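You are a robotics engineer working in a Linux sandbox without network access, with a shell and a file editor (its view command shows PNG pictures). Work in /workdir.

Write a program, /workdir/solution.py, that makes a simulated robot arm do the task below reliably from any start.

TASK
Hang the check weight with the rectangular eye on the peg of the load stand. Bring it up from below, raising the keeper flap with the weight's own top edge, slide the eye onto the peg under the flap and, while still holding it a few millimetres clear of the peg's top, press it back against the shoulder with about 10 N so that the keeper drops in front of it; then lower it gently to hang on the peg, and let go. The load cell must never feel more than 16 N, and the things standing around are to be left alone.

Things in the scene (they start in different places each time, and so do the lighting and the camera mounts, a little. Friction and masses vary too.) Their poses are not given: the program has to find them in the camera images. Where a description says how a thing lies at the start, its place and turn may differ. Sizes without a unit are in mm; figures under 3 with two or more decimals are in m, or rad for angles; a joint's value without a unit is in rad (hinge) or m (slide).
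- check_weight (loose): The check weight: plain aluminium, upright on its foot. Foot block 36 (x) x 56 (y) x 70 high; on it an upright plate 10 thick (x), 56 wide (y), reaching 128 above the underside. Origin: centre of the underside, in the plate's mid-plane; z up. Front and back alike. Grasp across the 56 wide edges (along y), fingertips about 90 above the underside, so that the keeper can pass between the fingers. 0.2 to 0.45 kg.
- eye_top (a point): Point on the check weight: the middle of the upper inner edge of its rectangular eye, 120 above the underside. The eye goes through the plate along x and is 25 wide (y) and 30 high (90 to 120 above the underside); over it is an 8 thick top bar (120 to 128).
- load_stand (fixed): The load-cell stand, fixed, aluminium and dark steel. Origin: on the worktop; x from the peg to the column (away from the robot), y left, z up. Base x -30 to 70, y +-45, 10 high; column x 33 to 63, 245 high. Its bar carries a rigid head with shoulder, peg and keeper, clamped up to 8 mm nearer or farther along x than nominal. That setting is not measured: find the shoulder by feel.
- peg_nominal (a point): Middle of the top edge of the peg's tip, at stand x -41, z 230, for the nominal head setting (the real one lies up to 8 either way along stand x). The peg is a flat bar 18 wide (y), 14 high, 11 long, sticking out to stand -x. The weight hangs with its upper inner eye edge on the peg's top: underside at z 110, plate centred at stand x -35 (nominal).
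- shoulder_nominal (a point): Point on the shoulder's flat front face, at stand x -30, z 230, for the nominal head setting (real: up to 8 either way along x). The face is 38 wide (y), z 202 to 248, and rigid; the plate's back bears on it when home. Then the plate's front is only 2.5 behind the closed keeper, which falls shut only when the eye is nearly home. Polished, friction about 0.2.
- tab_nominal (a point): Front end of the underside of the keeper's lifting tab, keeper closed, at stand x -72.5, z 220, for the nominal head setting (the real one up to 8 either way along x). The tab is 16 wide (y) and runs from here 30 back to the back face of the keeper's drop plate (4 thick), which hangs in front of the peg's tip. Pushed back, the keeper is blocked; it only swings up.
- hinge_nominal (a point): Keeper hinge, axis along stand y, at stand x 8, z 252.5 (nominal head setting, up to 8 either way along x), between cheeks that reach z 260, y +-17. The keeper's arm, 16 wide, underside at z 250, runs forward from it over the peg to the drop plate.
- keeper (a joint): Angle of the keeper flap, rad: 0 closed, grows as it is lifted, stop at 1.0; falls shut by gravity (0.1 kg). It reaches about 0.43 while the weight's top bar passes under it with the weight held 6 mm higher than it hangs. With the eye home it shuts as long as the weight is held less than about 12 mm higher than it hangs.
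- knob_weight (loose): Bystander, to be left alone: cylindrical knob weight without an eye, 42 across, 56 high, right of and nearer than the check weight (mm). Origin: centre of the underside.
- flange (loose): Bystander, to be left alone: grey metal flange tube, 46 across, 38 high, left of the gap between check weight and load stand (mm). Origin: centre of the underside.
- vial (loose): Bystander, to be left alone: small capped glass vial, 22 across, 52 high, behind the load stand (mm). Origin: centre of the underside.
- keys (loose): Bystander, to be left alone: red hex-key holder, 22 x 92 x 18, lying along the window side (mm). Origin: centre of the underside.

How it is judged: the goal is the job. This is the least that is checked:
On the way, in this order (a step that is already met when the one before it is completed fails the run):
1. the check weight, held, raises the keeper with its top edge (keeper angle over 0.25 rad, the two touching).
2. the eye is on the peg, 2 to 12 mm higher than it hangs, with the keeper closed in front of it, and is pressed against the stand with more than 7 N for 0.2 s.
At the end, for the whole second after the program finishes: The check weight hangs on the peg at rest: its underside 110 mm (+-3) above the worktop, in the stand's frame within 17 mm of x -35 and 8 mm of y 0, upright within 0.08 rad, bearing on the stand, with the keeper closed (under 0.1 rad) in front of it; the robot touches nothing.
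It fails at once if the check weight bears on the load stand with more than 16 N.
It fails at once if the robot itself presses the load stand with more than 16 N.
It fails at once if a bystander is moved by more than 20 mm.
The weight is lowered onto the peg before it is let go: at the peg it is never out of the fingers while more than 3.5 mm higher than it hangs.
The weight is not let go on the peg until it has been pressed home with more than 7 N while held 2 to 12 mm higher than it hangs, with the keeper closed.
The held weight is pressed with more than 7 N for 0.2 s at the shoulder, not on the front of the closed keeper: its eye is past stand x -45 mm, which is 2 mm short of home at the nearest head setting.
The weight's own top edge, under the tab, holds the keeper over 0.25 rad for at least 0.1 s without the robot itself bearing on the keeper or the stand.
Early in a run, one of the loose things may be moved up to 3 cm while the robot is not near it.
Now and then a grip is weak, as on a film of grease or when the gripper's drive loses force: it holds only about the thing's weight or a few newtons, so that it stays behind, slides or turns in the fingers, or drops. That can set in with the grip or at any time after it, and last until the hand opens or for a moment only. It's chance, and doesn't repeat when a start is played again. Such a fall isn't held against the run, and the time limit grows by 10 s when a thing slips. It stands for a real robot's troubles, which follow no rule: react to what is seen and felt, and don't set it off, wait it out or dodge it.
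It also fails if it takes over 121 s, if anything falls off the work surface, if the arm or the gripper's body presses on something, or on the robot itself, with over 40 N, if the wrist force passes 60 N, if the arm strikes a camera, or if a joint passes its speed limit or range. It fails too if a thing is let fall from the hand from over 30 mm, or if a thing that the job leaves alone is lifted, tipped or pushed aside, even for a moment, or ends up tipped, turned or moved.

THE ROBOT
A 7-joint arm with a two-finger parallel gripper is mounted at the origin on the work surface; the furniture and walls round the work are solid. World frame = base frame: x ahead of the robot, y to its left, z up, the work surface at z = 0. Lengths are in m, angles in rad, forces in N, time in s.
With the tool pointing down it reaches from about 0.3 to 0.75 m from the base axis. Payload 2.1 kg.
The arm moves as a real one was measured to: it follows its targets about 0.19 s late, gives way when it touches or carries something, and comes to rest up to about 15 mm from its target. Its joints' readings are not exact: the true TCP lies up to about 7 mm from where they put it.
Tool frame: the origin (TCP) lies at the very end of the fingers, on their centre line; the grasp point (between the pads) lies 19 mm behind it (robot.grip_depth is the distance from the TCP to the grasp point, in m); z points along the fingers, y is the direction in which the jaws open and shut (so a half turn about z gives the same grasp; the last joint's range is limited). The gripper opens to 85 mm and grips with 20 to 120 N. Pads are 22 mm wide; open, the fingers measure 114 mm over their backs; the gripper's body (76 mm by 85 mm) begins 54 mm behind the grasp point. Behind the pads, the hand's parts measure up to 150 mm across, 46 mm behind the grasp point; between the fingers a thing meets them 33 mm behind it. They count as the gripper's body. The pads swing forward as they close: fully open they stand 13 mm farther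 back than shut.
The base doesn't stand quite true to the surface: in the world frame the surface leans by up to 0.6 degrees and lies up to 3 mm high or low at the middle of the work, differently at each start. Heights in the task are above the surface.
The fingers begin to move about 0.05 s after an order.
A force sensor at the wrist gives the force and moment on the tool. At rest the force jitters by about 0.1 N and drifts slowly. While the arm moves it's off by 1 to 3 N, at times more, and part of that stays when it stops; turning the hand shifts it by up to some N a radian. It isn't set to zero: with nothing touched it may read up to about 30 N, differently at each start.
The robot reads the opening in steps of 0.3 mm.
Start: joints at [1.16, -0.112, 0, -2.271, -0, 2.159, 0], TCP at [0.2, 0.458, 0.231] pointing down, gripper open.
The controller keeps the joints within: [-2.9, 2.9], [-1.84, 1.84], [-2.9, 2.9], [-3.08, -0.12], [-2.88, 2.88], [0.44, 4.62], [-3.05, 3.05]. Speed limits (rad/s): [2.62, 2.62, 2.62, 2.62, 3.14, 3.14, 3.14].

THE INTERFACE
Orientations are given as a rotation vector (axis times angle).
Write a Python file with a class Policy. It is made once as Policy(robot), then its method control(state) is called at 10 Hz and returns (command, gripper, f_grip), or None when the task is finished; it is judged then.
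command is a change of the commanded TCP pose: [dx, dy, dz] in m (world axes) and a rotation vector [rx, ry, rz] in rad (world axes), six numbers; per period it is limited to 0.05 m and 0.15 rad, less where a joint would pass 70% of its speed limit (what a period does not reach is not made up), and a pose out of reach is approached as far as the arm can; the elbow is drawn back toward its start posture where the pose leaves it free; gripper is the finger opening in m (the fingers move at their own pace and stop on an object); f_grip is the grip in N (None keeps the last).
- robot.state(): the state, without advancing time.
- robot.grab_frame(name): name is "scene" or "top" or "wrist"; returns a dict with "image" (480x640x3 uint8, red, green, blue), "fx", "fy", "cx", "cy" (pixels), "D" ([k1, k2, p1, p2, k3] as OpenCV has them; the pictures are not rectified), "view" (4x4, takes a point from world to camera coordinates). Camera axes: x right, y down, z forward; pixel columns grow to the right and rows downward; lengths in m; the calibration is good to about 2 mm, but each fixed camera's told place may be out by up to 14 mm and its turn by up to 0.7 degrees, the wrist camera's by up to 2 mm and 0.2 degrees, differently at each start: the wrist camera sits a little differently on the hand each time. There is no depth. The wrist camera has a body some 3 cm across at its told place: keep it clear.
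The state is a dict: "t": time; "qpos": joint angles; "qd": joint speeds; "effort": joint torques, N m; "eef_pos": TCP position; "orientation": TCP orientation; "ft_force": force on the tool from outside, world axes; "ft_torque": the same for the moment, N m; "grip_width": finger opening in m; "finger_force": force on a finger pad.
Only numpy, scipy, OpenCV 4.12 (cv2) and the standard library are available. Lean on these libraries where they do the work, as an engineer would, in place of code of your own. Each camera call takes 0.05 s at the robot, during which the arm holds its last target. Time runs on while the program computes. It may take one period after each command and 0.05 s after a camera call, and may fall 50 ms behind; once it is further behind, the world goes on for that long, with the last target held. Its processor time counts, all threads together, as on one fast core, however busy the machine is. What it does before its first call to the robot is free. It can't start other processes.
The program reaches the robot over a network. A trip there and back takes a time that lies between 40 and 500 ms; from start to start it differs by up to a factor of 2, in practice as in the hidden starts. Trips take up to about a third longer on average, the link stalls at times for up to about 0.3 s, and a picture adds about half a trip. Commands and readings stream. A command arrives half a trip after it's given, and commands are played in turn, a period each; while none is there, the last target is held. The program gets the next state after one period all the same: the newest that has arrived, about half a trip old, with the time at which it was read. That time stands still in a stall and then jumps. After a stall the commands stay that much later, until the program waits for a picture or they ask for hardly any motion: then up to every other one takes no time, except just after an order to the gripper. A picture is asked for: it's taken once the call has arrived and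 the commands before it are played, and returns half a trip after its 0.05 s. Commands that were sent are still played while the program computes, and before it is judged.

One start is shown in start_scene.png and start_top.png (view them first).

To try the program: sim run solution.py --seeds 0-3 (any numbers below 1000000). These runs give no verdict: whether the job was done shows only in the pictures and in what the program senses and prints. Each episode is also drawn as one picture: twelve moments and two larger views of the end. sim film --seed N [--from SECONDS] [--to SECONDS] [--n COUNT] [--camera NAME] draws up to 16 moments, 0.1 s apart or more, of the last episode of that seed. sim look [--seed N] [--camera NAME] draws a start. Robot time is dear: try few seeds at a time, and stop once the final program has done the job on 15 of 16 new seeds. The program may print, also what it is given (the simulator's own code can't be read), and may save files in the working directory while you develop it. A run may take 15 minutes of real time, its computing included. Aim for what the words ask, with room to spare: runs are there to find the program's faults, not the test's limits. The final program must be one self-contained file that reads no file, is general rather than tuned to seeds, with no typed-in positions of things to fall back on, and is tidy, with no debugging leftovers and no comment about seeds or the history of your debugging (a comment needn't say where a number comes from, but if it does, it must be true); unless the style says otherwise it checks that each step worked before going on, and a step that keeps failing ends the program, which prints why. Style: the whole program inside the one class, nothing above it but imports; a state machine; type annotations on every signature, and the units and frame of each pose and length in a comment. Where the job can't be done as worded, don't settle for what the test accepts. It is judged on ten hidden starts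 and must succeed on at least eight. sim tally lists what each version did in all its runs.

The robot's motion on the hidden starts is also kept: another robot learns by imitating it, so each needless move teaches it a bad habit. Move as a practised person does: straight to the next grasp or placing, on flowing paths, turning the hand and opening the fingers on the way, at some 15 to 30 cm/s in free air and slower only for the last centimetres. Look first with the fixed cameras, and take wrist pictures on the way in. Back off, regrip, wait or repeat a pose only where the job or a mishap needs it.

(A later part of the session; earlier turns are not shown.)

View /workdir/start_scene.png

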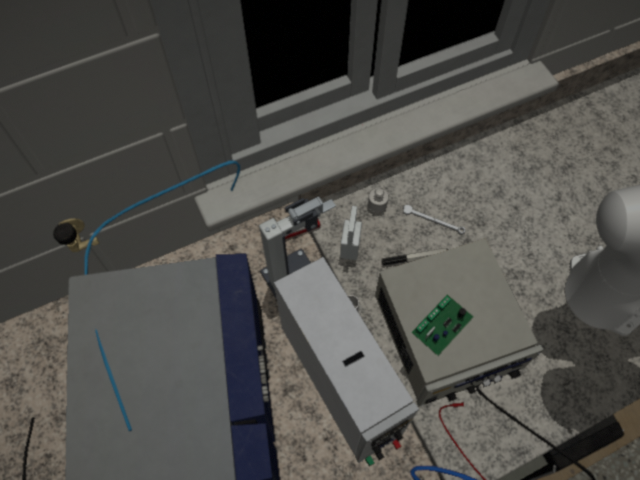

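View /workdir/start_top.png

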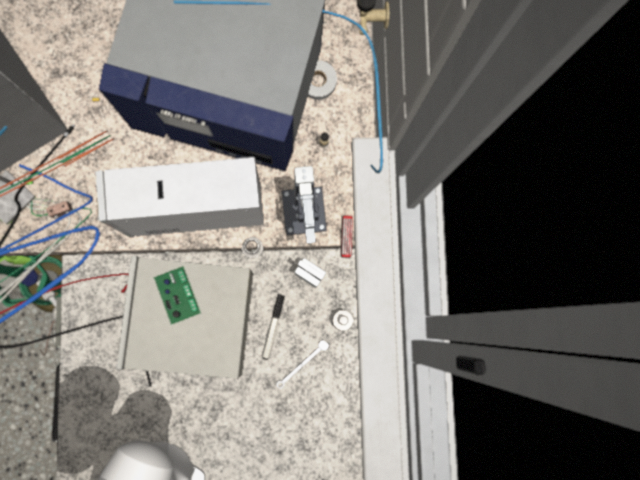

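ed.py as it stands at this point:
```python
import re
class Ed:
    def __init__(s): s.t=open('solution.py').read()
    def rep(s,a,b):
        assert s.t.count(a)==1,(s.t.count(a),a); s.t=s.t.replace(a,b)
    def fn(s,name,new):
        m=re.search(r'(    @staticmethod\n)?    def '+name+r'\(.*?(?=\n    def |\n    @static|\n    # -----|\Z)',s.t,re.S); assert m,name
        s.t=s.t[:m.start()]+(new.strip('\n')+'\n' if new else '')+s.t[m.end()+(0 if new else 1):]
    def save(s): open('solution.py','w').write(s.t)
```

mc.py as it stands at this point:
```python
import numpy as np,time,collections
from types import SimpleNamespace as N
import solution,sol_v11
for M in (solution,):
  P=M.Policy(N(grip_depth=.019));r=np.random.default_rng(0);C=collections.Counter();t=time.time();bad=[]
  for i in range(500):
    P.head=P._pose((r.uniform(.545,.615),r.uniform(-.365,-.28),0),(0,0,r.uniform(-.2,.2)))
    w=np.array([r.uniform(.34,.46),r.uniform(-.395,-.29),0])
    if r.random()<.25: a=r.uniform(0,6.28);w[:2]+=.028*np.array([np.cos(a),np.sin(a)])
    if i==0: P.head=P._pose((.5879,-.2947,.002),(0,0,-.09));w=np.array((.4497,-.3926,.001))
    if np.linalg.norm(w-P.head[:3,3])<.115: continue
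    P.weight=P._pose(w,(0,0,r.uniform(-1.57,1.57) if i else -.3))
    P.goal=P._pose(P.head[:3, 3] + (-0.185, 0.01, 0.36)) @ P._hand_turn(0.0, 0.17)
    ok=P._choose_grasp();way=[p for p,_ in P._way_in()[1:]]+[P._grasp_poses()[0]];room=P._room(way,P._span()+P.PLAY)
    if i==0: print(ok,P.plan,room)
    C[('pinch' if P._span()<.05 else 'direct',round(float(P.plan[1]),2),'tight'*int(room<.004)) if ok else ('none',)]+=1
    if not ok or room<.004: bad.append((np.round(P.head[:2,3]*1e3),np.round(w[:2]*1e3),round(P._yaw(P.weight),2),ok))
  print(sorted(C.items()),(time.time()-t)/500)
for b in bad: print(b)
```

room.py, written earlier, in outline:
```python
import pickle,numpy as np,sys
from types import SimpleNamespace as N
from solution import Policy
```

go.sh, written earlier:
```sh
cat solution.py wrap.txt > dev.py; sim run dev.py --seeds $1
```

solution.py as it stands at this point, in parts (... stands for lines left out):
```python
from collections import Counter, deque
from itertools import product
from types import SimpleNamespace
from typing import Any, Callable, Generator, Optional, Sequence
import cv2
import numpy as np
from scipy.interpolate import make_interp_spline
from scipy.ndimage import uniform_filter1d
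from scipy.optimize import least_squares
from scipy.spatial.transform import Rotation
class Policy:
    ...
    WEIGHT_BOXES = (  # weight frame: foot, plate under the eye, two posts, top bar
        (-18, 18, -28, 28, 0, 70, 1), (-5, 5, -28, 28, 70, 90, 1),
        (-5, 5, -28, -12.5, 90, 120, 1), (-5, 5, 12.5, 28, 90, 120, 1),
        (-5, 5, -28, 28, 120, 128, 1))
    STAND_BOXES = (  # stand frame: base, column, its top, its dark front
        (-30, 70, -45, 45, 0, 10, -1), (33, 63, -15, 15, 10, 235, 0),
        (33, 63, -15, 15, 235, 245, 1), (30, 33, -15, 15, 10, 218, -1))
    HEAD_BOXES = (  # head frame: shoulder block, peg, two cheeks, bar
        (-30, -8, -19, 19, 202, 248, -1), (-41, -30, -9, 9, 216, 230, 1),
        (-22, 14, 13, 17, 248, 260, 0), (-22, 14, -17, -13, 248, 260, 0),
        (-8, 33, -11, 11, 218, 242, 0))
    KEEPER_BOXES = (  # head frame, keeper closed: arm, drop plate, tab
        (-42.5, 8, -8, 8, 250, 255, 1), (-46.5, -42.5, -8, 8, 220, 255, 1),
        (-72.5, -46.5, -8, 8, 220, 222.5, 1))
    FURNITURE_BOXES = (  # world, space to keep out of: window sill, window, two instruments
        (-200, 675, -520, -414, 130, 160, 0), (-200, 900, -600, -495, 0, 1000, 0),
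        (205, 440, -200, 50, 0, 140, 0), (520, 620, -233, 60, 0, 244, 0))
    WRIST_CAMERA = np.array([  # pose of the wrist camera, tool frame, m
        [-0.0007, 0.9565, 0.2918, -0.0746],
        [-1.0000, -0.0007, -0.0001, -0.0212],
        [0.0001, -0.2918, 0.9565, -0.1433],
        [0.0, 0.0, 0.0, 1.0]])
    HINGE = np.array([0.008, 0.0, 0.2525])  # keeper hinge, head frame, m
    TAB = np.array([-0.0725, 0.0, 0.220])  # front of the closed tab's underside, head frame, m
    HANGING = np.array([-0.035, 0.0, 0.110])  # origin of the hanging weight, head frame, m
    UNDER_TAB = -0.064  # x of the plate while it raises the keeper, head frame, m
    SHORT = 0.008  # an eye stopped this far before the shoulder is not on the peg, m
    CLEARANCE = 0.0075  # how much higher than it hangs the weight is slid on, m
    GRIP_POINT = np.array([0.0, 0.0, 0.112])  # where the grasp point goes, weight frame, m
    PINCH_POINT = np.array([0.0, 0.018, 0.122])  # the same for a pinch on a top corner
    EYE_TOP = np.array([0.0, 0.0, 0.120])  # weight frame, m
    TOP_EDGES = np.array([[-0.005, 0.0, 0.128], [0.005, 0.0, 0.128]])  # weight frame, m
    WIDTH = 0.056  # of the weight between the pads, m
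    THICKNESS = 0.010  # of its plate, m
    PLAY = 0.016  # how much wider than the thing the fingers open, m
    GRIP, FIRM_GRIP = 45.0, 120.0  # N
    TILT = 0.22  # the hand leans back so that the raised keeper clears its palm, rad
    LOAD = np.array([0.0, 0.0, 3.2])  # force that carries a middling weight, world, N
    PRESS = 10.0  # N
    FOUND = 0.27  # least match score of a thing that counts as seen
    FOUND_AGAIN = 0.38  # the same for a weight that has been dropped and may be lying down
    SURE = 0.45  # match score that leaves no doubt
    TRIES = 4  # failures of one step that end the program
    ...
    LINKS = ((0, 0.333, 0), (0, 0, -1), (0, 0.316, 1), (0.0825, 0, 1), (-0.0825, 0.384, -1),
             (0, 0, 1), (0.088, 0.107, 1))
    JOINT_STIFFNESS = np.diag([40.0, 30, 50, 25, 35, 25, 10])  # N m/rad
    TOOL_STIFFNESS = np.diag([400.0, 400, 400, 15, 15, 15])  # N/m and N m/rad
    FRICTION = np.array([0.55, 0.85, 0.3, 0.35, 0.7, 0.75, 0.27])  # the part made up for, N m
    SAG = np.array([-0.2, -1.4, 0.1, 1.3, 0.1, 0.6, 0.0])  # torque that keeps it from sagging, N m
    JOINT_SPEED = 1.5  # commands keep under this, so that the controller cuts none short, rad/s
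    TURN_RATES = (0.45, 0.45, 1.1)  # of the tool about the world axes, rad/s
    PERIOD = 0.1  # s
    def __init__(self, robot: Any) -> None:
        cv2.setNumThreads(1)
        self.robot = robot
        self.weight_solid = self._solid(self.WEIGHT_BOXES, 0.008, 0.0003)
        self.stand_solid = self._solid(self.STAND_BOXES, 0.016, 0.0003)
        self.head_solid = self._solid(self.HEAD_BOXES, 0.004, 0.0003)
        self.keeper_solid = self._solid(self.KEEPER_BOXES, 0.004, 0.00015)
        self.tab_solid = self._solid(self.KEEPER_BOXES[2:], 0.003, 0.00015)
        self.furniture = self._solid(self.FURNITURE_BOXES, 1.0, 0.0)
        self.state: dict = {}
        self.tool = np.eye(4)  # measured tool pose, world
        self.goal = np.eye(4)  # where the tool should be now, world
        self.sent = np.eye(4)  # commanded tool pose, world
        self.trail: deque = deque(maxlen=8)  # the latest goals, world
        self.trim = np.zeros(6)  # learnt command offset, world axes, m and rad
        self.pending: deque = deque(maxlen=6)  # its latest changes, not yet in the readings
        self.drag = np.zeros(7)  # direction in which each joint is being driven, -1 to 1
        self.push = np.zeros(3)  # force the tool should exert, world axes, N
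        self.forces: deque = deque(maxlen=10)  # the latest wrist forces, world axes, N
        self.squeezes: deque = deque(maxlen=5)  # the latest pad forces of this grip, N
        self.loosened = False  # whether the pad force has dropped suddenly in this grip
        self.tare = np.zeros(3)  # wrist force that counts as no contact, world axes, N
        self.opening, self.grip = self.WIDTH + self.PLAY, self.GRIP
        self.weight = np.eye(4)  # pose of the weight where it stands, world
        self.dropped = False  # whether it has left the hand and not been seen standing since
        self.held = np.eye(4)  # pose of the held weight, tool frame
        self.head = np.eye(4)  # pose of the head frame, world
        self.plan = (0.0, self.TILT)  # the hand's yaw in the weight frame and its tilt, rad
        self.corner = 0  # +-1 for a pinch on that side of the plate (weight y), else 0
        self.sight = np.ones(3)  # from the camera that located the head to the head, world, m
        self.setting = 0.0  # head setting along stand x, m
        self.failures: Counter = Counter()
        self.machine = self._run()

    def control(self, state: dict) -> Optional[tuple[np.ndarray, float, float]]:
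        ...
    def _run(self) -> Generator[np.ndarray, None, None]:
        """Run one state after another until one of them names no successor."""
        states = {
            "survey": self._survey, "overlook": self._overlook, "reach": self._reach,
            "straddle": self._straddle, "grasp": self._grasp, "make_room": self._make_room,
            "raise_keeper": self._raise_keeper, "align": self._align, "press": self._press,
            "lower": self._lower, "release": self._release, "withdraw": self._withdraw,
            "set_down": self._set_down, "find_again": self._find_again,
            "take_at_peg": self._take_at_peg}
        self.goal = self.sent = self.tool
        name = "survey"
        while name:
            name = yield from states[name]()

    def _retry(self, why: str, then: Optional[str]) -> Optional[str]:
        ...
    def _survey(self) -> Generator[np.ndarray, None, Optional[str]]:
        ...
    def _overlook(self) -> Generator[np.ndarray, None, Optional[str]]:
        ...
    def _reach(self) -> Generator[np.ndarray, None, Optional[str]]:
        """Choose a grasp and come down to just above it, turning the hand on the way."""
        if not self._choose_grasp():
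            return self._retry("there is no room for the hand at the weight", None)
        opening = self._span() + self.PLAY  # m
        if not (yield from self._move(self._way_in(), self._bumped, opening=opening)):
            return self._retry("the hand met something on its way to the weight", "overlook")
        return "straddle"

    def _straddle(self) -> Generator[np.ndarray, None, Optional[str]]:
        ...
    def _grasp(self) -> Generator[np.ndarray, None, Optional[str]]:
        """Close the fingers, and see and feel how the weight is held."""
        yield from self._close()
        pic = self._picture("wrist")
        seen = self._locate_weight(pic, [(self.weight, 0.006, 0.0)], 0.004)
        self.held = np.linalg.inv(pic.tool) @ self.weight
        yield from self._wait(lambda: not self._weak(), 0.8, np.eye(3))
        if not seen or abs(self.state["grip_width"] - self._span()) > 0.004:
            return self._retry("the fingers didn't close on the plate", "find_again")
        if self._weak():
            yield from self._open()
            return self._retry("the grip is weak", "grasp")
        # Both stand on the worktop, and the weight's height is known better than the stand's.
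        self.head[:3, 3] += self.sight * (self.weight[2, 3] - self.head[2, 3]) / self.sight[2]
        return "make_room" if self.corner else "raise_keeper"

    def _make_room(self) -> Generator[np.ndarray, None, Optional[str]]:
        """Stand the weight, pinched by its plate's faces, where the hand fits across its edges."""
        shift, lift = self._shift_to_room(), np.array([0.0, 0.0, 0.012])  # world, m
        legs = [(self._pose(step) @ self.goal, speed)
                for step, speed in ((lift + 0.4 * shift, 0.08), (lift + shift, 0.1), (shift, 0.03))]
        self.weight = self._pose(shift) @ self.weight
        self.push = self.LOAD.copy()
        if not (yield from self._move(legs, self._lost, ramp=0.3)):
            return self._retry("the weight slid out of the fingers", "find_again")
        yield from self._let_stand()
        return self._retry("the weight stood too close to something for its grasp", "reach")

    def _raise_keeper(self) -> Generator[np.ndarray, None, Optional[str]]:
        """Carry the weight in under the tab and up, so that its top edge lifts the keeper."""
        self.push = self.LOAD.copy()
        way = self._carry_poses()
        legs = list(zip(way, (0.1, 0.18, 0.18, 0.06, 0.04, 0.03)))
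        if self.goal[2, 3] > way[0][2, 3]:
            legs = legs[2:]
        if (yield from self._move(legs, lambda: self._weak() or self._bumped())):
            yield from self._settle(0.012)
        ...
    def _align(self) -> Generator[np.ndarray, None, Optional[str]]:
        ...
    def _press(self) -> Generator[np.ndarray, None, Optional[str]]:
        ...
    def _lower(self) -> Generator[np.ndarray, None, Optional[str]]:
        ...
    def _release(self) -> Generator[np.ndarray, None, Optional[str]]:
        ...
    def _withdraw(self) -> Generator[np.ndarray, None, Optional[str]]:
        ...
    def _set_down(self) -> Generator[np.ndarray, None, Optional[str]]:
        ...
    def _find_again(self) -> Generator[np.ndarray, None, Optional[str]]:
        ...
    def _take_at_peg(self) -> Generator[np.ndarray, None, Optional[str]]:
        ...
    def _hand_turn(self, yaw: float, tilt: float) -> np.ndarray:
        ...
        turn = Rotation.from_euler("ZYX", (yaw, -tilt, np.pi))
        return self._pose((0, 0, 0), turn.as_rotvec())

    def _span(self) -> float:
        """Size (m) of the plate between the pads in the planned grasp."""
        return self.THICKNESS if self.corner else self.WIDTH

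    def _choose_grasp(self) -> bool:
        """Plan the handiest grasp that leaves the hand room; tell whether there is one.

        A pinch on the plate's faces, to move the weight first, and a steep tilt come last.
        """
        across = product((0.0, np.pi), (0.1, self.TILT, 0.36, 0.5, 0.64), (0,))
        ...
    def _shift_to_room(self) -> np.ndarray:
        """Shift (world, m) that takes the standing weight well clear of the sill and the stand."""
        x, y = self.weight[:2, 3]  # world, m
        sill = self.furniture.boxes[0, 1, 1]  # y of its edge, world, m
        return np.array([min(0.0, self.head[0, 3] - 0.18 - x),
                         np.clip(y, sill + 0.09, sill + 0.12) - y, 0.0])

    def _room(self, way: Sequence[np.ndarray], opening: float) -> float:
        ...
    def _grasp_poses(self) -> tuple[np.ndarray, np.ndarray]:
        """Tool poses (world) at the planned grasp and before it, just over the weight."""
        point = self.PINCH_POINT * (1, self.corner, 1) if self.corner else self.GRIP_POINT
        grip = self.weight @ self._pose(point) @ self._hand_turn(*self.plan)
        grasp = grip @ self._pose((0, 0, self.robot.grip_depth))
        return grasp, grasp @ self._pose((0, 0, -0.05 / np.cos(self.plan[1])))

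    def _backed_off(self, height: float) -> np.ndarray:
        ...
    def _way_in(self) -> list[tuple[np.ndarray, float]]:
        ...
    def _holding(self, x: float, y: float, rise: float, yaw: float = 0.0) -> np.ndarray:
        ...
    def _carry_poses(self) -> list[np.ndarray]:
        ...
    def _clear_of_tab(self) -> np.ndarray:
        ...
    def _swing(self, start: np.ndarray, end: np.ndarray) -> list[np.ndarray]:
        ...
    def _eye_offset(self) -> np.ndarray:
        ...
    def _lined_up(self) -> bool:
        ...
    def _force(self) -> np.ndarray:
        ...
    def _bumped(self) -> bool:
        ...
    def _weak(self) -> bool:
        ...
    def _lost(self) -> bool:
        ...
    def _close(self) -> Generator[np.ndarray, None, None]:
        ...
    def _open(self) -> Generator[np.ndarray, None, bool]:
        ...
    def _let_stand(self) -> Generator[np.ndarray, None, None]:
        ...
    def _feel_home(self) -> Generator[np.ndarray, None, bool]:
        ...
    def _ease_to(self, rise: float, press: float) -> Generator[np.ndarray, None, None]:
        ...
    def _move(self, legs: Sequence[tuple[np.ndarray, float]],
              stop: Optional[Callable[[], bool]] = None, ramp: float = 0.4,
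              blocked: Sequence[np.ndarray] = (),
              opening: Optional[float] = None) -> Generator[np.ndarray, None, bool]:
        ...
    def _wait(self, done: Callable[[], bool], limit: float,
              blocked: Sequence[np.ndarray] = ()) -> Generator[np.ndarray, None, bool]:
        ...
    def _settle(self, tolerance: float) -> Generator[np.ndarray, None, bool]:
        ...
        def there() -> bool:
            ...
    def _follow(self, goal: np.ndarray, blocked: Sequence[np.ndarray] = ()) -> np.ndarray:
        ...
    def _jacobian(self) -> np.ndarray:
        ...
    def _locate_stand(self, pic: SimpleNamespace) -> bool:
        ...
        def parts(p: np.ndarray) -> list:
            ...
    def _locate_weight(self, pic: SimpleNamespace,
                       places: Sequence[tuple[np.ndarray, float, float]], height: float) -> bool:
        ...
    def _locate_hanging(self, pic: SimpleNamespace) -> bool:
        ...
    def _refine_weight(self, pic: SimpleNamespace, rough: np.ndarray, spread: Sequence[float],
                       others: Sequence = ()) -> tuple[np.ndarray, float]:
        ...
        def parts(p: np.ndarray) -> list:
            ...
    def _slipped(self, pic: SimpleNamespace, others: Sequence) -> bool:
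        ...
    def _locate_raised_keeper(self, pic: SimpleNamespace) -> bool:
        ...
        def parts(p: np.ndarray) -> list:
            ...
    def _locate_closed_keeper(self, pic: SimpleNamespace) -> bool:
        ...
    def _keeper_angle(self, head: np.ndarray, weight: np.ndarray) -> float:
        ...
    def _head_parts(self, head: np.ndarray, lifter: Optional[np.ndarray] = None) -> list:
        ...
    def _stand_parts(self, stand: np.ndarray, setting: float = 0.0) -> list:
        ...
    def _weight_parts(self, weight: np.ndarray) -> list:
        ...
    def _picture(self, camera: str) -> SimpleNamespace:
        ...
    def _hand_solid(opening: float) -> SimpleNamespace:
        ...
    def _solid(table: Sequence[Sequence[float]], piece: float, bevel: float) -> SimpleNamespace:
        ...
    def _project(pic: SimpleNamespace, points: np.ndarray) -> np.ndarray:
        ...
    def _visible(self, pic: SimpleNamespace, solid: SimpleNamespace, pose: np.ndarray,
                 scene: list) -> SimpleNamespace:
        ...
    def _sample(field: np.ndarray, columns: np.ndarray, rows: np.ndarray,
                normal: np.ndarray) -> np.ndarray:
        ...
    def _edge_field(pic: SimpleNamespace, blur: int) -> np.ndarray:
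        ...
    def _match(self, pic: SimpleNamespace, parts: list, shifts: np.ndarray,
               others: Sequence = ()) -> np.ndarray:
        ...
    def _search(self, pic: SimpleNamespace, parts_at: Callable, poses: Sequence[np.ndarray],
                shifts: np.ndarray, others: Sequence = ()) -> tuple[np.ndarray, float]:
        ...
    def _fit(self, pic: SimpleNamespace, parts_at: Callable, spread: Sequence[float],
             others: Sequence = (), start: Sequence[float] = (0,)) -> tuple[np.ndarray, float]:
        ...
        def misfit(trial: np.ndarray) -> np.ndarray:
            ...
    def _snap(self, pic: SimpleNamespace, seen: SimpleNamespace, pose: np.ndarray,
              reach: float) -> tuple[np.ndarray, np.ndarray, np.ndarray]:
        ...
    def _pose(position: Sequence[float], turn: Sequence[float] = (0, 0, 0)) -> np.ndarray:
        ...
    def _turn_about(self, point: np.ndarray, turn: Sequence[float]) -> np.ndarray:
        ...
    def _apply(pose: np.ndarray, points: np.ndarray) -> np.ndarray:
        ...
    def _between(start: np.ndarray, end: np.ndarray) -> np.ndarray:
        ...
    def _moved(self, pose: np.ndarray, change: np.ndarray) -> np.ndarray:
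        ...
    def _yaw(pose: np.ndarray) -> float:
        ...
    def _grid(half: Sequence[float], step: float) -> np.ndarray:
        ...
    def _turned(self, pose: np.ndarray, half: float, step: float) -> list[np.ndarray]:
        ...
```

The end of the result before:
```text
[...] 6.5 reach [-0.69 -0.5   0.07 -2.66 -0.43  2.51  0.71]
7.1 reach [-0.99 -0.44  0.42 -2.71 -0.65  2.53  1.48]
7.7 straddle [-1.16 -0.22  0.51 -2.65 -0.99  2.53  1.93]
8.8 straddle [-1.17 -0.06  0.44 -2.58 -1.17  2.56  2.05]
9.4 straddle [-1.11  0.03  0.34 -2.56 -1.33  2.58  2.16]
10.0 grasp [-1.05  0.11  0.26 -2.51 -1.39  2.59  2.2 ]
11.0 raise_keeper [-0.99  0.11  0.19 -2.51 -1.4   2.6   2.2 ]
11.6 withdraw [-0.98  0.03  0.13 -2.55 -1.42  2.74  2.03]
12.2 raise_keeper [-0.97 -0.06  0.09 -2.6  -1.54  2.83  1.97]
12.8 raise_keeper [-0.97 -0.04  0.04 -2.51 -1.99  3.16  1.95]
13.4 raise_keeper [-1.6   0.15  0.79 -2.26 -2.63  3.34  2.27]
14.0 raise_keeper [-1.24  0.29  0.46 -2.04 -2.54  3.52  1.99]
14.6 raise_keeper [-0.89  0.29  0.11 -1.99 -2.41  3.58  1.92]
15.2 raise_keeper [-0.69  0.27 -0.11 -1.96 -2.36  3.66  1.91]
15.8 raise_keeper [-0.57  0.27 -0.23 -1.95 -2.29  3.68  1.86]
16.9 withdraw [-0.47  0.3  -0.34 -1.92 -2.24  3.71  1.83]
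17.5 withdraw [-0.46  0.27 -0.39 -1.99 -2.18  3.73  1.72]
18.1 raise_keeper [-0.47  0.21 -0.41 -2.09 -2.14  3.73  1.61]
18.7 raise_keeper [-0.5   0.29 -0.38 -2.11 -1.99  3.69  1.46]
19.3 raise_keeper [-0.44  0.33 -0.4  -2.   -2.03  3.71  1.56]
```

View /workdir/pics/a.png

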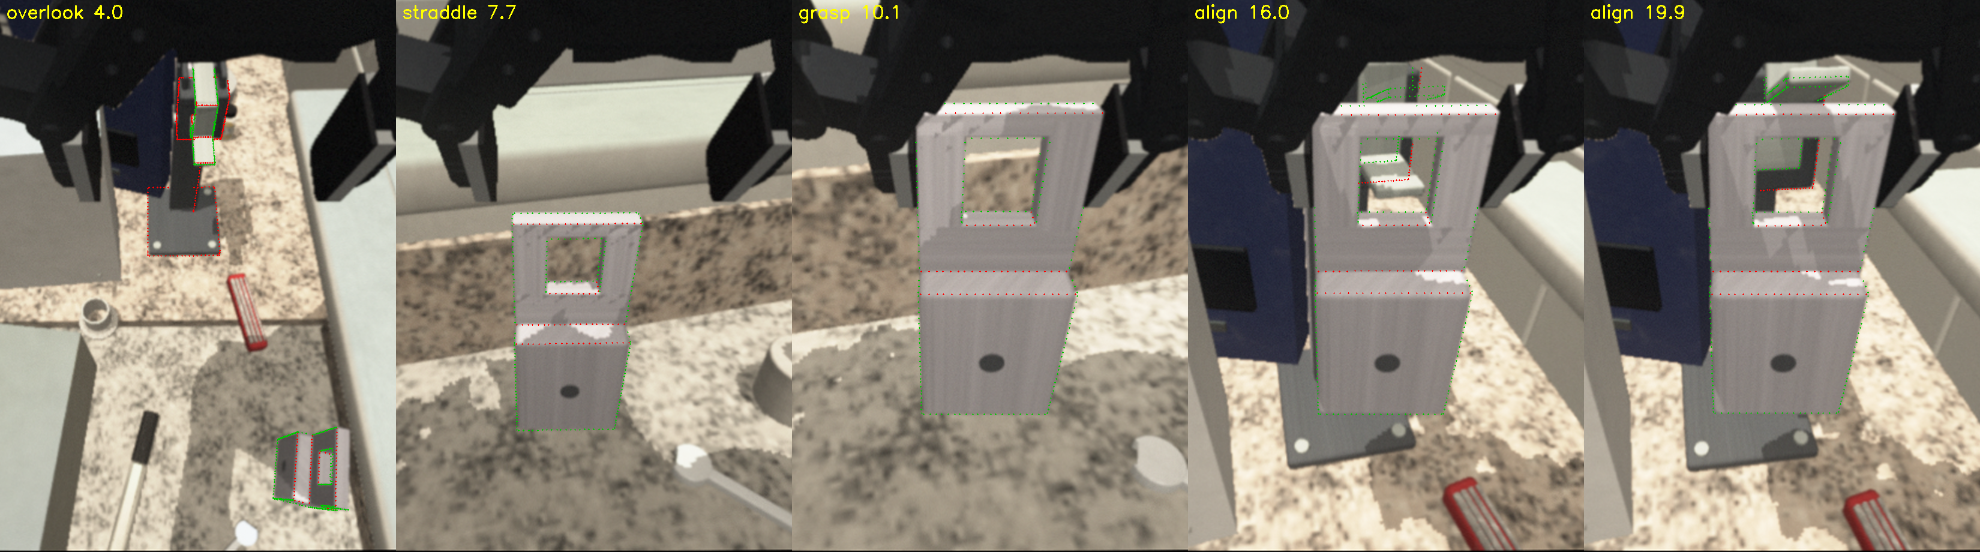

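```bash
cd /workdir && cat > e18.py <<'EOF'
from ed import *
e=Ed()
e.rep('return "make_room" if self.corner else "raise_keeper"','return "raise_keeper" if self._fit_for_hanging() else "make_room"')
e.fn('_make_room','''
    def _make_room(self) -> Generator[np.ndarray, None, Optional[str]]:
        """Draw the weight out from under the sill and stand it where the hand has room."""
        edge = self.weight[1, 3] - np.abs(self.weight[1, :2]) @ (self.THICKNESS, self.WIDTH) / 2
        out = np.array([0.0, max(0.0, self.sill + 0.004 - edge), 0.0005])  # world, m
        shift, lift = self._shift_to_room(), np.array([0.0, 0.0, 0.012])  # world, m
        steps = (out, lift + 0.6 * out + 0.4 * shift, lift + shift, shift)
        legs = [(self._pose(step) @ self.goal, speed)
                for step, speed in zip(steps, (0.05, 0.08, 0.1, 0.03))]
        self.weight = self._pose(shift) @ self.weight
        self.push = self.LOAD.copy()
        if not (yield from self._move(legs, self._lost, ramp=0.3)):
            return self._retry("the weight slid out of the fingers", "find_again")
        yield from self._let_stand()
        return self._retry("the weight stood too close to something for its grasp", "reach")
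''')
e.rep('''        sill = self.furniture.boxes[0, 1, 1]  # y of its edge, world, m
        return np.array([min(0.0, self.head[0, 3] - 0.18 - x),
                         np.clip(y, sill + 0.09, sill + 0.12) - y, 0.0])''','''        return np.array([min(0.0, self.head[0, 3] - 0.18 - x),
                         np.clip(y, self.sill + 0.09, self.sill + 0.12) - y, 0.0])''')
e.rep('''        self.state: dict = {}
''','''        self.sill = self.furniture.boxes[0, 1, 1]  # y of the window sill's edge, world, m
        self.state: dict = {}
''')
e.fn('_choose_grasp','''
    def _fit_for_hanging(self) -> bool:
        """Whether the planned grasp will do at the stand: neither a pinch nor steeply tilted."""
        return not self.corner and self.plan[1] < 0.4

    def _choose_grasp(self) -> bool:
        """Plan the handiest grasp that leaves the hand room; tell whether there is one.

        Grasps that only serve to move the weight out first are the last choice.
        """
        across = product((0.0, np.pi), (0.1, self.TILT, 0.36, 0.5, 0.64), (0,))
        pinches = product((np.pi / 2, -np.pi / 2), np.linspace(-0.6, 0.6, 11), (-1, 1))
        best, least = None, np.inf
        for turn, tilt, corner in (*across, *pinches):
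            self.plan, self.corner = (turn, tilt), corner
            heading = self._yaw(self.weight @ self._pose((0, 0, 0), (0, 0, turn)))
            cost = (0.6 * abs(heading + 0.2) + 0.4 * abs(heading - self._yaw(self.goal))
                    + 3 * abs(tilt - self.TILT) + 0.2 * corner * np.sin(turn)
                    + (0 if self._fit_for_hanging() else 4.5))
            if cost > least or not -2.3 < heading < 1.8:
                continue
            way = [pose for pose, _ in self._way_in()[1:]] + [self._grasp_poses()[0]]
            if not self._fit_for_hanging():
                way.append(self._pose(self._shift_to_room()) @ way[-1])
            room = self._room(way, self._span() + self.PLAY)
            cost += 2000 * max(0.0, 0.008 - room)
            if room > -0.002 and cost < least:
                best, least = (turn, tilt, corner), cost
        if best is None:
            return False
        turn, tilt, self.corner = best
        if not self.corner:  # front and back are alike: the side facing the hand is the front
            self.weight, turn = self.weight @ self._pose((0, 0, 0), (0, 0, turn)), 0.0
        self.plan = (turn, tilt)
        return True
''')
e.save()
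EOF
python3 e18.py; awk 'length>100{print FNR": "$0}' solution.py; python3 mc.py | head -2; sh go.sh 308,204; python3 - <<'EOF'
import pickle,glob,numpy as np,os,sys
sys.path.insert(0,'/workdir')
from solution import Policy as P
for fn in sorted(glob.glob('/workdir/data/r*.pkl'),key=os.path.getmtime)[-12:]:
    L,F=pickle.load(open(fn,'rb'));l=[l for l in L if l['ph']=='press'][0]
    q=np.array([x['st']['qpos'] for x in L]);f=np.array([x['st']['ft_force'] for x in L if x['ph']=='make_room'] or [[0,0,0]])
    print(fn[-8:],np.round(l['trim']*1e3),np.round(P._between(l['goal'],l['tool'])[3:]*1e3),'q4min %.2f q5 %.2f %.2f'%(q[:,3].min(),q[:,4].min(),q[:,4].max()),np.round(np.ptp(f,axis=0),1))
EOF
```

```text
True (1.5707963267948966, np.float64(0.0)) 0.011499787451628985
[(('direct', 0.1, ''), 23), (('direct', 0.1, 'tight'), 2), (('direct', 0.22, ''), 275), (('direct', 0.22, 'tight'), 1), (('direct', 0.36, ''), 25), (('direct', 0.36, 'tight'), 1), (('direct', 0.5, ''), 6), (('direct', 0.5, 'tight'), 1), (('direct', 0.64, ''), 1), (('none',), 9), (('pinch', -0.48, ''), 1), (('pinch', -0.36, ''), 1), (('pinch', -0.24, ''), 2), (('pinch', -0.24, 'tight'), 1), (('pinch', -0.12, ''), 2), (('pinch', -0.12, 'tight'), 1), (('pinch', 0.0, ''), 8), (('pinch', 0.0, 'tight'), 1), (('pinch', 0.12, ''), 21), (('pinch', 0.24, ''), 84), (('pinch', 0.36, ''), 5), (('pinch', 0.48, ''), 2), (('pinch', 0.6, ''), 3), (('pinch', 0.6, 'tight'), 4)] 0.023322493076324464
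seed 308: ran (6.01 s, 0.38 s of it while the program computed)
  peaks (forces smoothed over 0.04 s; joint_speed as a share of its limit): {'wrist_N': 1.13, 'joint_speed': 0.2}
  printed:
    Stopping: there is no room for the hand at the weight.
    9330 head [ 590.9 -309.8   -0.7] 0.01 set 4.3 W [ 311.2 -410.6   -0.3] 1.37 plan -1.57 0.60 lean [ 0.8 18.1]
    survey@0.7 | overlook@4.0[0.59, 0.63] | reach@4.0
seed 204: ran (39.49 s, 0.43 s of it while the program computed)
  peaks (forces smoothed over 0.04 s; joint_speed as a share of its limit): {'wrist_N': 11.15, 'joint_speed': 0.39}
  printed:
    Going to 'reach': the weight stood too close to something for its grasp.
    Going to 'set_down': the grip has lost its force.
    The weight hangs on the peg behind the keeper.
    3408 head [ 587.1 -297.     3.3] -0.09 set 6.3 W [ 449.7 -392.8    1.1] -0.3 plan 0.00 0.22 lean [ 3.3 15.6]
    survey@0.7 | overlook@4.0[0.65, 0.59] | reach@6.9 | straddle@9.0[0.25, 0.37] | grasp@10.1[0.57] | make_room@12.6 | reach@14.8 | straddle@17.1[0.64] | grasp@18.2[0.61] | raise_keeper@18.4 | set_down@19.8 | reach@20.6 | straddle@22.9[0.65] | grasp@24.1[0.62] | raise_keeper@27.3 | align@29.6[0.52, '1.0px', 0.46] eye[-18.1   1.    7.7] F[-0.3  0.2 -0.2] | press@34.2[0.6, '0.7px', 0.51] eye[-0.1  0.3  7.7] F[-10.7  -0.4   1.6] | lower@35.9 eye[-0.7 -2.1 -0.4] F[-2.4  0.4  2.7] | release@37.5[0.6]
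seed 204 drawn, picture: /workdir/pics/film_75_204.png
seed 308 drawn, picture: /workdir/pics/film_75_308.png
2 run
Traceback (most recent call last):
  File "<stdin>", line 5, in <module>
IndexError: list index out of range
```

```bash
cd /workdir && python3 - <<'EOF'
import sys;sys.path.insert(0,'/workdir')
from room import *
import glob,os
print(' '.join(f"{l['st']['t']:.1f}:{l['ph'][:2]}:{l['st']['finger_force']:.1f}/{l['st']['grip_width']*1e3:.1f}" for l in L if 17<l['st']['t']<20))
L,F=pickle.load(open('data/r9330.pkl','rb'))
P.head=P._pose((.5909,-.3098,0),(0,0,.01));P.weight=P._pose((.3112,-.4106,0),(0,0,1.37));P.goal=L[-1]['goal']
for turn,c,tilt in [(np.pi,0,.5),(np.pi,0,.64),(np.pi,0,.76)]:
    P.plan=(turn,tilt);P.corner=c;way=[p for p,_ in P._way_in()[1:]]+[P._grasp_poses()[0]];way.append(P._pose(P._shift_to_room())@way[-1])
    print(np.round(P.plan,2),round(P._room(way,P._span()+P.PLAY)*1e3,1),detail(way,P._span()+P.PLAY))
for fn in sorted(glob.glob('/workdir/data/r*.pkl'),key=os.path.getmtime)[-12:]:
    L,F=pickle.load(open(fn,'rb'));l=[l for l in L if l['ph']=='press']
    if not l: continue
    l=l[0];q=np.array([x['st']['qpos'] for x in L]);f=np.array([x['st']['ft_force'] for x in L if x['ph']=='make_room'] or [[0,0,0]])
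    print(fn[-8:],np.round(l['trim']*1e3),np.round(P._between(l['goal'],l['tool'])[3:]*1e3),'q4min %.2f q5 %.2f %.2f'%(q[:,3].min(),q[:,4].min(),q[:,4].max()),np.round(np.ptp(f,axis=0),1))
EOF
```

```text
17.1:gr:0.0/72.0 17.2:gr:0.0/72.0 17.3:gr:0.0/72.0 17.4:gr:0.0/72.0 17.5:gr:0.0/72.0 17.6:gr:2.4/60.3 18.2:ra:49.0/55.3 18.3:ra:40.3/55.3 18.4:se:23.5/55.6 18.5:se:23.3/55.6 18.6:se:23.3/55.6 18.8:se:23.2/55.6 18.9:se:22.5/55.6 18.9:se:126.3/53.8 19.1:se:126.3/53.8 19.1:se:126.3/53.8 19.2:se:127.2/53.8 19.4:se:126.6/53.8 19.4:se:126.6/53.8 19.6:se:126.6/53.8 19.6:se:88.2/54.7 19.8:re:0.0/67.9 19.9:re:0.0/69.1 19.9:re:0.0/69.1
[3.14 0.5 ] -5.9 ['solid0 box0 step13 ball[  9. -62. -57.   7.] -5.9']
[3.14 0.64] -1.5 ['solid0 box0 step10 ball[  7. -40. -11.   5.] -1.5', 'solid0 box2 step20 ball[ -75.  -21. -143.   28.] -0.9']
[3.14 0.76] -17.3 ['solid0 box0 step11 ball[  7. -40. -11.   5.] -2.6', 'solid0 box2 step20 ball[ -75.  -21. -143.   28.] -17.3']
3150.pkl [-1. -2.  1. -2.  2. -2.] [0. 1. 1.] q4min -2.57 q5 -0.22 0.44 [0 0 0]
0902.pkl [-1. -3.  0. -1.  5. -2.] [-1.  3.  1.] q4min -2.48 q5 -0.25 0.20 [0 0 0]
5483.pkl [ 0. -3.  4. -3. -2. -2.] [-1.  2.  1.] q4min -2.58 q5 -0.21 0.36 [0 0 0]
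2158.pkl [ 1. -3.  5. -5. -5. -2.] [ 3.  4. -2.] q4min -2.44 q5 -0.23 0.42 [0 0 0]
1049.pkl [ 1. -0.  4. -2. -6. -0.] [-0.  7. -7.] q4min -2.44 q5 -0.23 0.32 [0 0 0]
0594.pkl [-1. -0.  1. -2. -1. -3.] [ 2. -0. -3.] q4min -2.63 q5 -0.42 0.22 [1.6 1.3 3.9]
3799.pkl [-0. -3.  5. -3. -4. 15.] [2. 5. 1.] q4min -2.86 q5 -0.23 0.62 [1.6 1.9 5.8]
7294.pkl [-1. -3.  3. -4. -1. -3.] [2. 2. 1.] q4min -2.53 q5 -0.23 0.24 [0.9 1.3 4.2]
3834.pkl [-0. -1.  1. -2.  2. -1.] [0. 2. 1.] q4min -2.58 q5 -0.25 0.35 [0 0 0]
3408.pkl [-1. -4.  2. -3. -1. -5.] [ 1. -3. -1.] q4min -2.53 q5 -0.23 0.21 [1.1 1.4 3.8]
```

```bash
cd /workdir && cat > e19.py <<'EOF'
from ed import *
e=Ed()
e.rep('''        point = self.PINCH_POINT * (1, self.corner, 1) if self.corner else self.GRIP_POINT
''','''        point = self.GRIP_POINT if self._fit_for_hanging() else self.LOW_POINT
        if self.corner:
            point = self.PINCH_POINT * (1, self.corner, 1)
''')
e.rep('''    EYE_TOP = np''','''    LOW_POINT = np.array([0.0, 0.0, 0.102])  # the same for reaching under the sill at a steep tilt
    EYE_TOP = np''')
e.rep('''        return np.array([min(0.0, self.head[0, 3] - 0.18 - x),
                         np.clip(y, self.sill + 0.09, self.sill + 0.12) - y, 0.0])''','''        gap = 0.06 + 0.03 * abs(self.weight[1, 1])  # wider where a finger goes in between, m
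        return np.array([min(0.0, self.head[0, 3] - 0.18 - x),
                         np.clip(y, self.sill + gap, self.sill + 0.12) - y, 0.0])''')
e.save()
EOF
python3 e19.py; awk 'length>100{print FNR": "$0}' solution.py; cat > mc2.py <<'EOF'
import numpy as np,time,collections
from types import SimpleNamespace as N
import room
P=room.P;P.setting=0;r=np.random.default_rng(1);C=collections.Counter();bad=[]
for i in range(700):
    P.head=P._pose((r.uniform(.545,.615),r.uniform(-.365,-.28),0),(0,0,r.uniform(-.2,.2)))
    w=np.array([r.uniform(.32,.46),r.uniform(-.40,-.29),0]);yaw=r.uniform(-1.65,1.65)
    if r.random()<.25: a=r.uniform(0,6.28);w[:2]+=.028*np.array([np.cos(a),np.sin(a)])
    if i==0: P.head=P._pose((.5909,-.3098,0),(0,0,.01));w=np.array((.3112,-.4106,0));yaw=1.37
    if np.linalg.norm(w-P.head[:3,3])<.125: continue
    P.weight=P._pose(w,(0,0,yaw))
    P.goal=P._pose(P.head[:3, 3] + (-0.185, 0.01, 0.36)) @ P._hand_turn(0.0, 0.17);seq=[]
    for k in range(3):
        if not P._choose_grasp(): seq.append('none');break
        P.goal=P._grasp_poses()[0]
        if i==0: print(P.plan,P.corner,P._yaw(P.weight),P._room([p for p,_ in P._way_in()[1:]]+[P.goal],P._span()+P.PLAY))
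        if P._fit_for_hanging():
            P.held=np.linalg.inv(P.goal)@P.weight;way=[P.goal]+P._carry_poses()
            assert abs(P._yaw(way[-1]))<.25
            rm=P._room(way[:4],.056);seq.append('ok' if rm>-.001 else 'carry-tight')
            if rm<=-.001: bad.append((np.round(P.head[:2,3]*1e3),round(P._yaw(P.head),2),np.round(P.weight[:2,3]*1e3),round(P._yaw(P.weight),2),P.plan[1],[d for d in room.detail(way[:4],.056) if float(d.split()[-1])<0]))
            break
        seq.append('pinch' if P.corner else 'steep');T=P._pose(P._shift_to_room());P.weight=T@P.weight;P.goal=T@P.goal
    C[tuple(seq)]+=1
    if len(seq)>2 or 'none' in seq: print(seq,np.round(P.head[:2,3]*1e3),np.round(w[:2]*1e3),round(yaw,2))
print(C)
for b in bad[:40]: print(b)
EOF
python3 mc2.py
```

```text
(0.0, 0.64) 0 -1.7715926535897932 -0.0008022317599122248
(0.0, 0.22) 0 -1.7715926535897932 0.04613710967073215
['none'] [ 607. -309.] [ 440. -402.] 1.09
['none'] [ 567. -334.] [ 450. -400.] -1.11
['none'] [ 564. -363.] [ 429. -398.] -1.11
['none'] [ 606. -342.] [ 458. -422.] 1.06
['none'] [ 589. -298.] [ 378. -406.] 0.77
['none'] [ 562. -310.] [ 427. -399.] -0.97
['none'] [ 606. -359.] [ 337. -403.] 1.17
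['none'] [ 581. -282.] [ 359. -419.] 0.76
['none'] [ 609. -332.] [ 469. -410.] -0.68
['none'] [ 547. -323.] [ 466. -422.] -1.54
['none'] [ 599. -353.] [ 450. -397.] 0.98
['none'] [ 585. -322.] [ 468. -398.] 1.31
['none'] [ 607. -344.] [ 437. -399.] -0.75
['none'] [ 601. -304.] [ 403. -401.] 1.16
['none'] [ 552. -363.] [ 419. -372.] -0.52
['none'] [ 602. -303.] [ 379. -405.] 0.92
['none'] [ 604. -363.] [ 390. -394.] -1.0
['none'] [ 580. -365.] [ 432. -400.] -1.08
Counter({('ok',): 426, ('pinch', 'ok'): 202, ('none',): 18, ('steep', 'ok'): 17, ('carry-tight',): 2})
(array([ 589., -322.]), -0.01, array([ 448., -399.]), -1.52, 0.36, ['solid0 box0 step6 ball[  7.  32. -11.   5.] -1.0'])
(array([ 585., -362.]), 0.13, array([ 478., -274.]), 1.09, 0.22, ['solid3 box2 step15 ball[  9.  54. -57.   7.] -1.8'])
```

```bash
cd /workdir && python3 - <<'EOF'
import sys;sys.path.insert(0,'/workdir')
from room import *
L,F=pickle.load(open('data/r9330.pkl','rb'))
P.head=P._pose((.5909,-.3098,0),(0,0,.01));P.weight=P._pose((.3112,-.4106,0),(0,0,1.37));P.goal=L[-1]['goal']
for lp in ((0,0,.102),(-.003,0,.102),(-.003,0,.106),(-.004,0,.104)):
 P.LOW_POINT=np.array(lp)
 for turn,c,tilt in [(np.pi,0,.5),(np.pi,0,.64)]:
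    P.plan=(turn,tilt);P.corner=c;way=[p for p,_ in P._way_in()[1:]]+[P._grasp_poses()[0]];way.append(P._pose(P._shift_to_room())@way[-1])
    print(lp,np.round(P.plan,2),round(P._room(way,P._span()+P.PLAY)*1e3,1),detail(way,P._span()+P.PLAY))
EOF
```

```text
(0, 0, 0.102) [3.14 0.5 ] -5.9 ['solid0 box0 step13 ball[  9. -62. -57.   7.] -5.9']
(0, 0, 0.102) [3.14 0.64] -1.0 ['solid0 box0 step13 ball[  9. -62. -57.   7.] -0.8', 'solid0 box2 step20 ball[ -75.  -21. -143.   28.] -1.0']
(-0.003, 0, 0.102) [3.14 0.5 ] -7.0 ['solid0 box0 step13 ball[  8. -44. -50.   7.] -7.0']
(-0.003, 0, 0.102) [3.14 0.64] -3.7 ['solid0 box0 step13 ball[  9. -62. -57.   7.] -3.7', 'solid0 box2 step20 ball[ -75.  -21. -143.   28.] 1.3']
(-0.003, 0, 0.106) [3.14 0.5 ] -7.0 ['solid0 box0 step13 ball[  8. -44. -50.   7.] -7.0']
(-0.003, 0, 0.106) [3.14 0.64] -3.7 ['solid0 box0 step13 ball[  9. -62. -57.   7.] -3.7', 'solid0 box2 step20 ball[ -75.  -21. -143.   28.] 3.8']
(-0.004, 0, 0.104) [3.14 0.5 ] -7.0 ['solid0 box0 step13 ball[  8. -44. -50.   7.] -7.0']
(-0.004, 0, 0.104) [3.14 0.64] -4.7 ['solid0 box0 step13 ball[  9. -62. -57.   7.] -4.7', 'solid0 box2 step20 ball[ -75.  -21. -143.   28.] 3.3']
```

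```bash
cd /workdir && cat > e20.py <<'EOF'
from ed import *
e=Ed()
e.rep('''        point = self.GRIP_POINT if self._fit_for_hanging() else self.LOW_POINT
        if self.corner:
            point = self.PINCH_POINT * (1, self.corner, 1)
''','''        if self._fit_for_hanging():
            point = self.GRIP_POINT
        elif self.corner:
            point = self.PINCH_POINT * (1, self.corner, 1)
        else:
            point = self.LOW_POINT * (np.cos(self.plan[0]), 1, 1)
''')
e.rep("np.array([0.0, 0.0, 0.102])  # the same for reaching under the sill at a steep tilt","np.array([-0.003, 0.0, 0.106])  # the same for a steep reach under the sill")
e.rep("0.06 + 0.03 * abs","0.053 + 0.037 * abs")
e.save()
EOF
python3 e20.py; awk 'length>100{print FNR": "$0}' solution.py; python3 mc2.py | grep -v "^\['none'\]"; sh go.sh 308,4
```

```text
(0.0, 0.64) 0 -1.7715926535897932 0.0015359237801869886
(0.0, 0.22) 0 -1.7715926535897932 0.04053325771771516
Counter({('ok',): 426, ('pinch', 'ok'): 198, ('steep', 'ok'): 21, ('none',): 18, ('carry-tight',): 2})
(array([ 589., -322.]), -0.01, array([ 448., -399.]), -1.52, 0.36, ['solid0 box0 step6 ball[  7.  32. -11.   5.] -1.0'])
(array([ 585., -362.]), 0.13, array([ 478., -274.]), 1.09, 0.22, ['solid3 box2 step15 ball[  9.  54. -57.   7.] -1.8'])
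seed 308: ran (35.96 s, 0.44 s of it while the program computed)
  peaks (forces smoothed over 0.04 s; joint_speed as a share of its limit): {'wrist_N': 11.42, 'joint_speed': 0.44}
  printed:
    Going to 'reach': the weight stood too close to something for its grasp.
    Going to 'press': the eye wasn't a few millimetres clear of the peg.
    The weight hangs on the peg behind the keeper.
    9330 head [ 588.3 -311.7    3.8] 0.01 set 4.2 W [ 311.1 -410.6   -0.3] -1.77 plan 0.00 0.22 lean [ 1.2 18. ]
    survey@0.7 | overlook@4.0[0.59, 0.63] | reach@7.4 | straddle@9.3[0.52] | grasp@10.3[0.59] | make_room@12.4 | reach@13.9 | straddle@15.9[0.62] | grasp@16.9[0.67] | raise_keeper@20.9 | align@22.7[0.53, '0.6px', 0.44] eye[-18.6   1.3   7.7] F[0.  0.1 0. ] | press@26.9[0.54, '1.0px', 0.52] eye[-0.3 -1.2  2.9] F[-4.5  0.6  0.6] | press@30.5[0.55, '0.8px', 0.43] eye[-0.1  1.   6.9] F[-10.4  -1.9   0.5] | lower@32.6 eye[-0.6  0.6 -2.1] F[-2.2  0.   2.9] | release@34.1[0.58]
seed 4: ran (36.93 s, 0.51 s of it while the program computed)
  peaks (forces smoothed over 0.04 s; joint_speed as a share of its limit): {'wrist_N': 28.49, 'joint_speed': 0.58}
  printed:
    Going to 'reach': the weight stood too close to something for its grasp.
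    Going to 'reach': the fingers don't get down to the grasp.
    Going to 'overlook': the hand met something on its way to the weight.
    The weight hangs on the peg behind the keeper.
    3799 head [ 610.  -314.     2.9] -0.15 set 6.4 W [ 431.9 -389.     1.1] 0.86 plan 0.00 0.22 lean [ 5.  19.3]
    survey@0.7 | overlook@4.0[0.6, 0.63] | reach@6.6 | straddle@8.5[0.6] | grasp@9.4[0.49] | make_room@11.4 | reach@13.7 | straddle@15.5[0.59] | reach@15.5 | overlook@17.7[0.54, 0.5] | reach@20.0 | straddle@21.7[0.59] | grasp@22.7[0.61] | raise_keeper@25.9 | align@27.9[0.59, '0.5px', 0.28] eye[-21.2   1.2   7.6] F[0.  0.1 0.2] | press@32.1[0.6, '0.7px', 0.5] eye[-0.1 -0.2  9.1] F[-9.3 -0.2  2.6] | lower@33.5 eye[-0.3 -0.2  0.1] F[-3.3  1.   4.2] | release@35.0[0.6]
seed 4 drawn, picture: /workdir/pics/film_77_4.png
seed 308 drawn, picture: /workdir/pics/film_77_308.png
2 run
```

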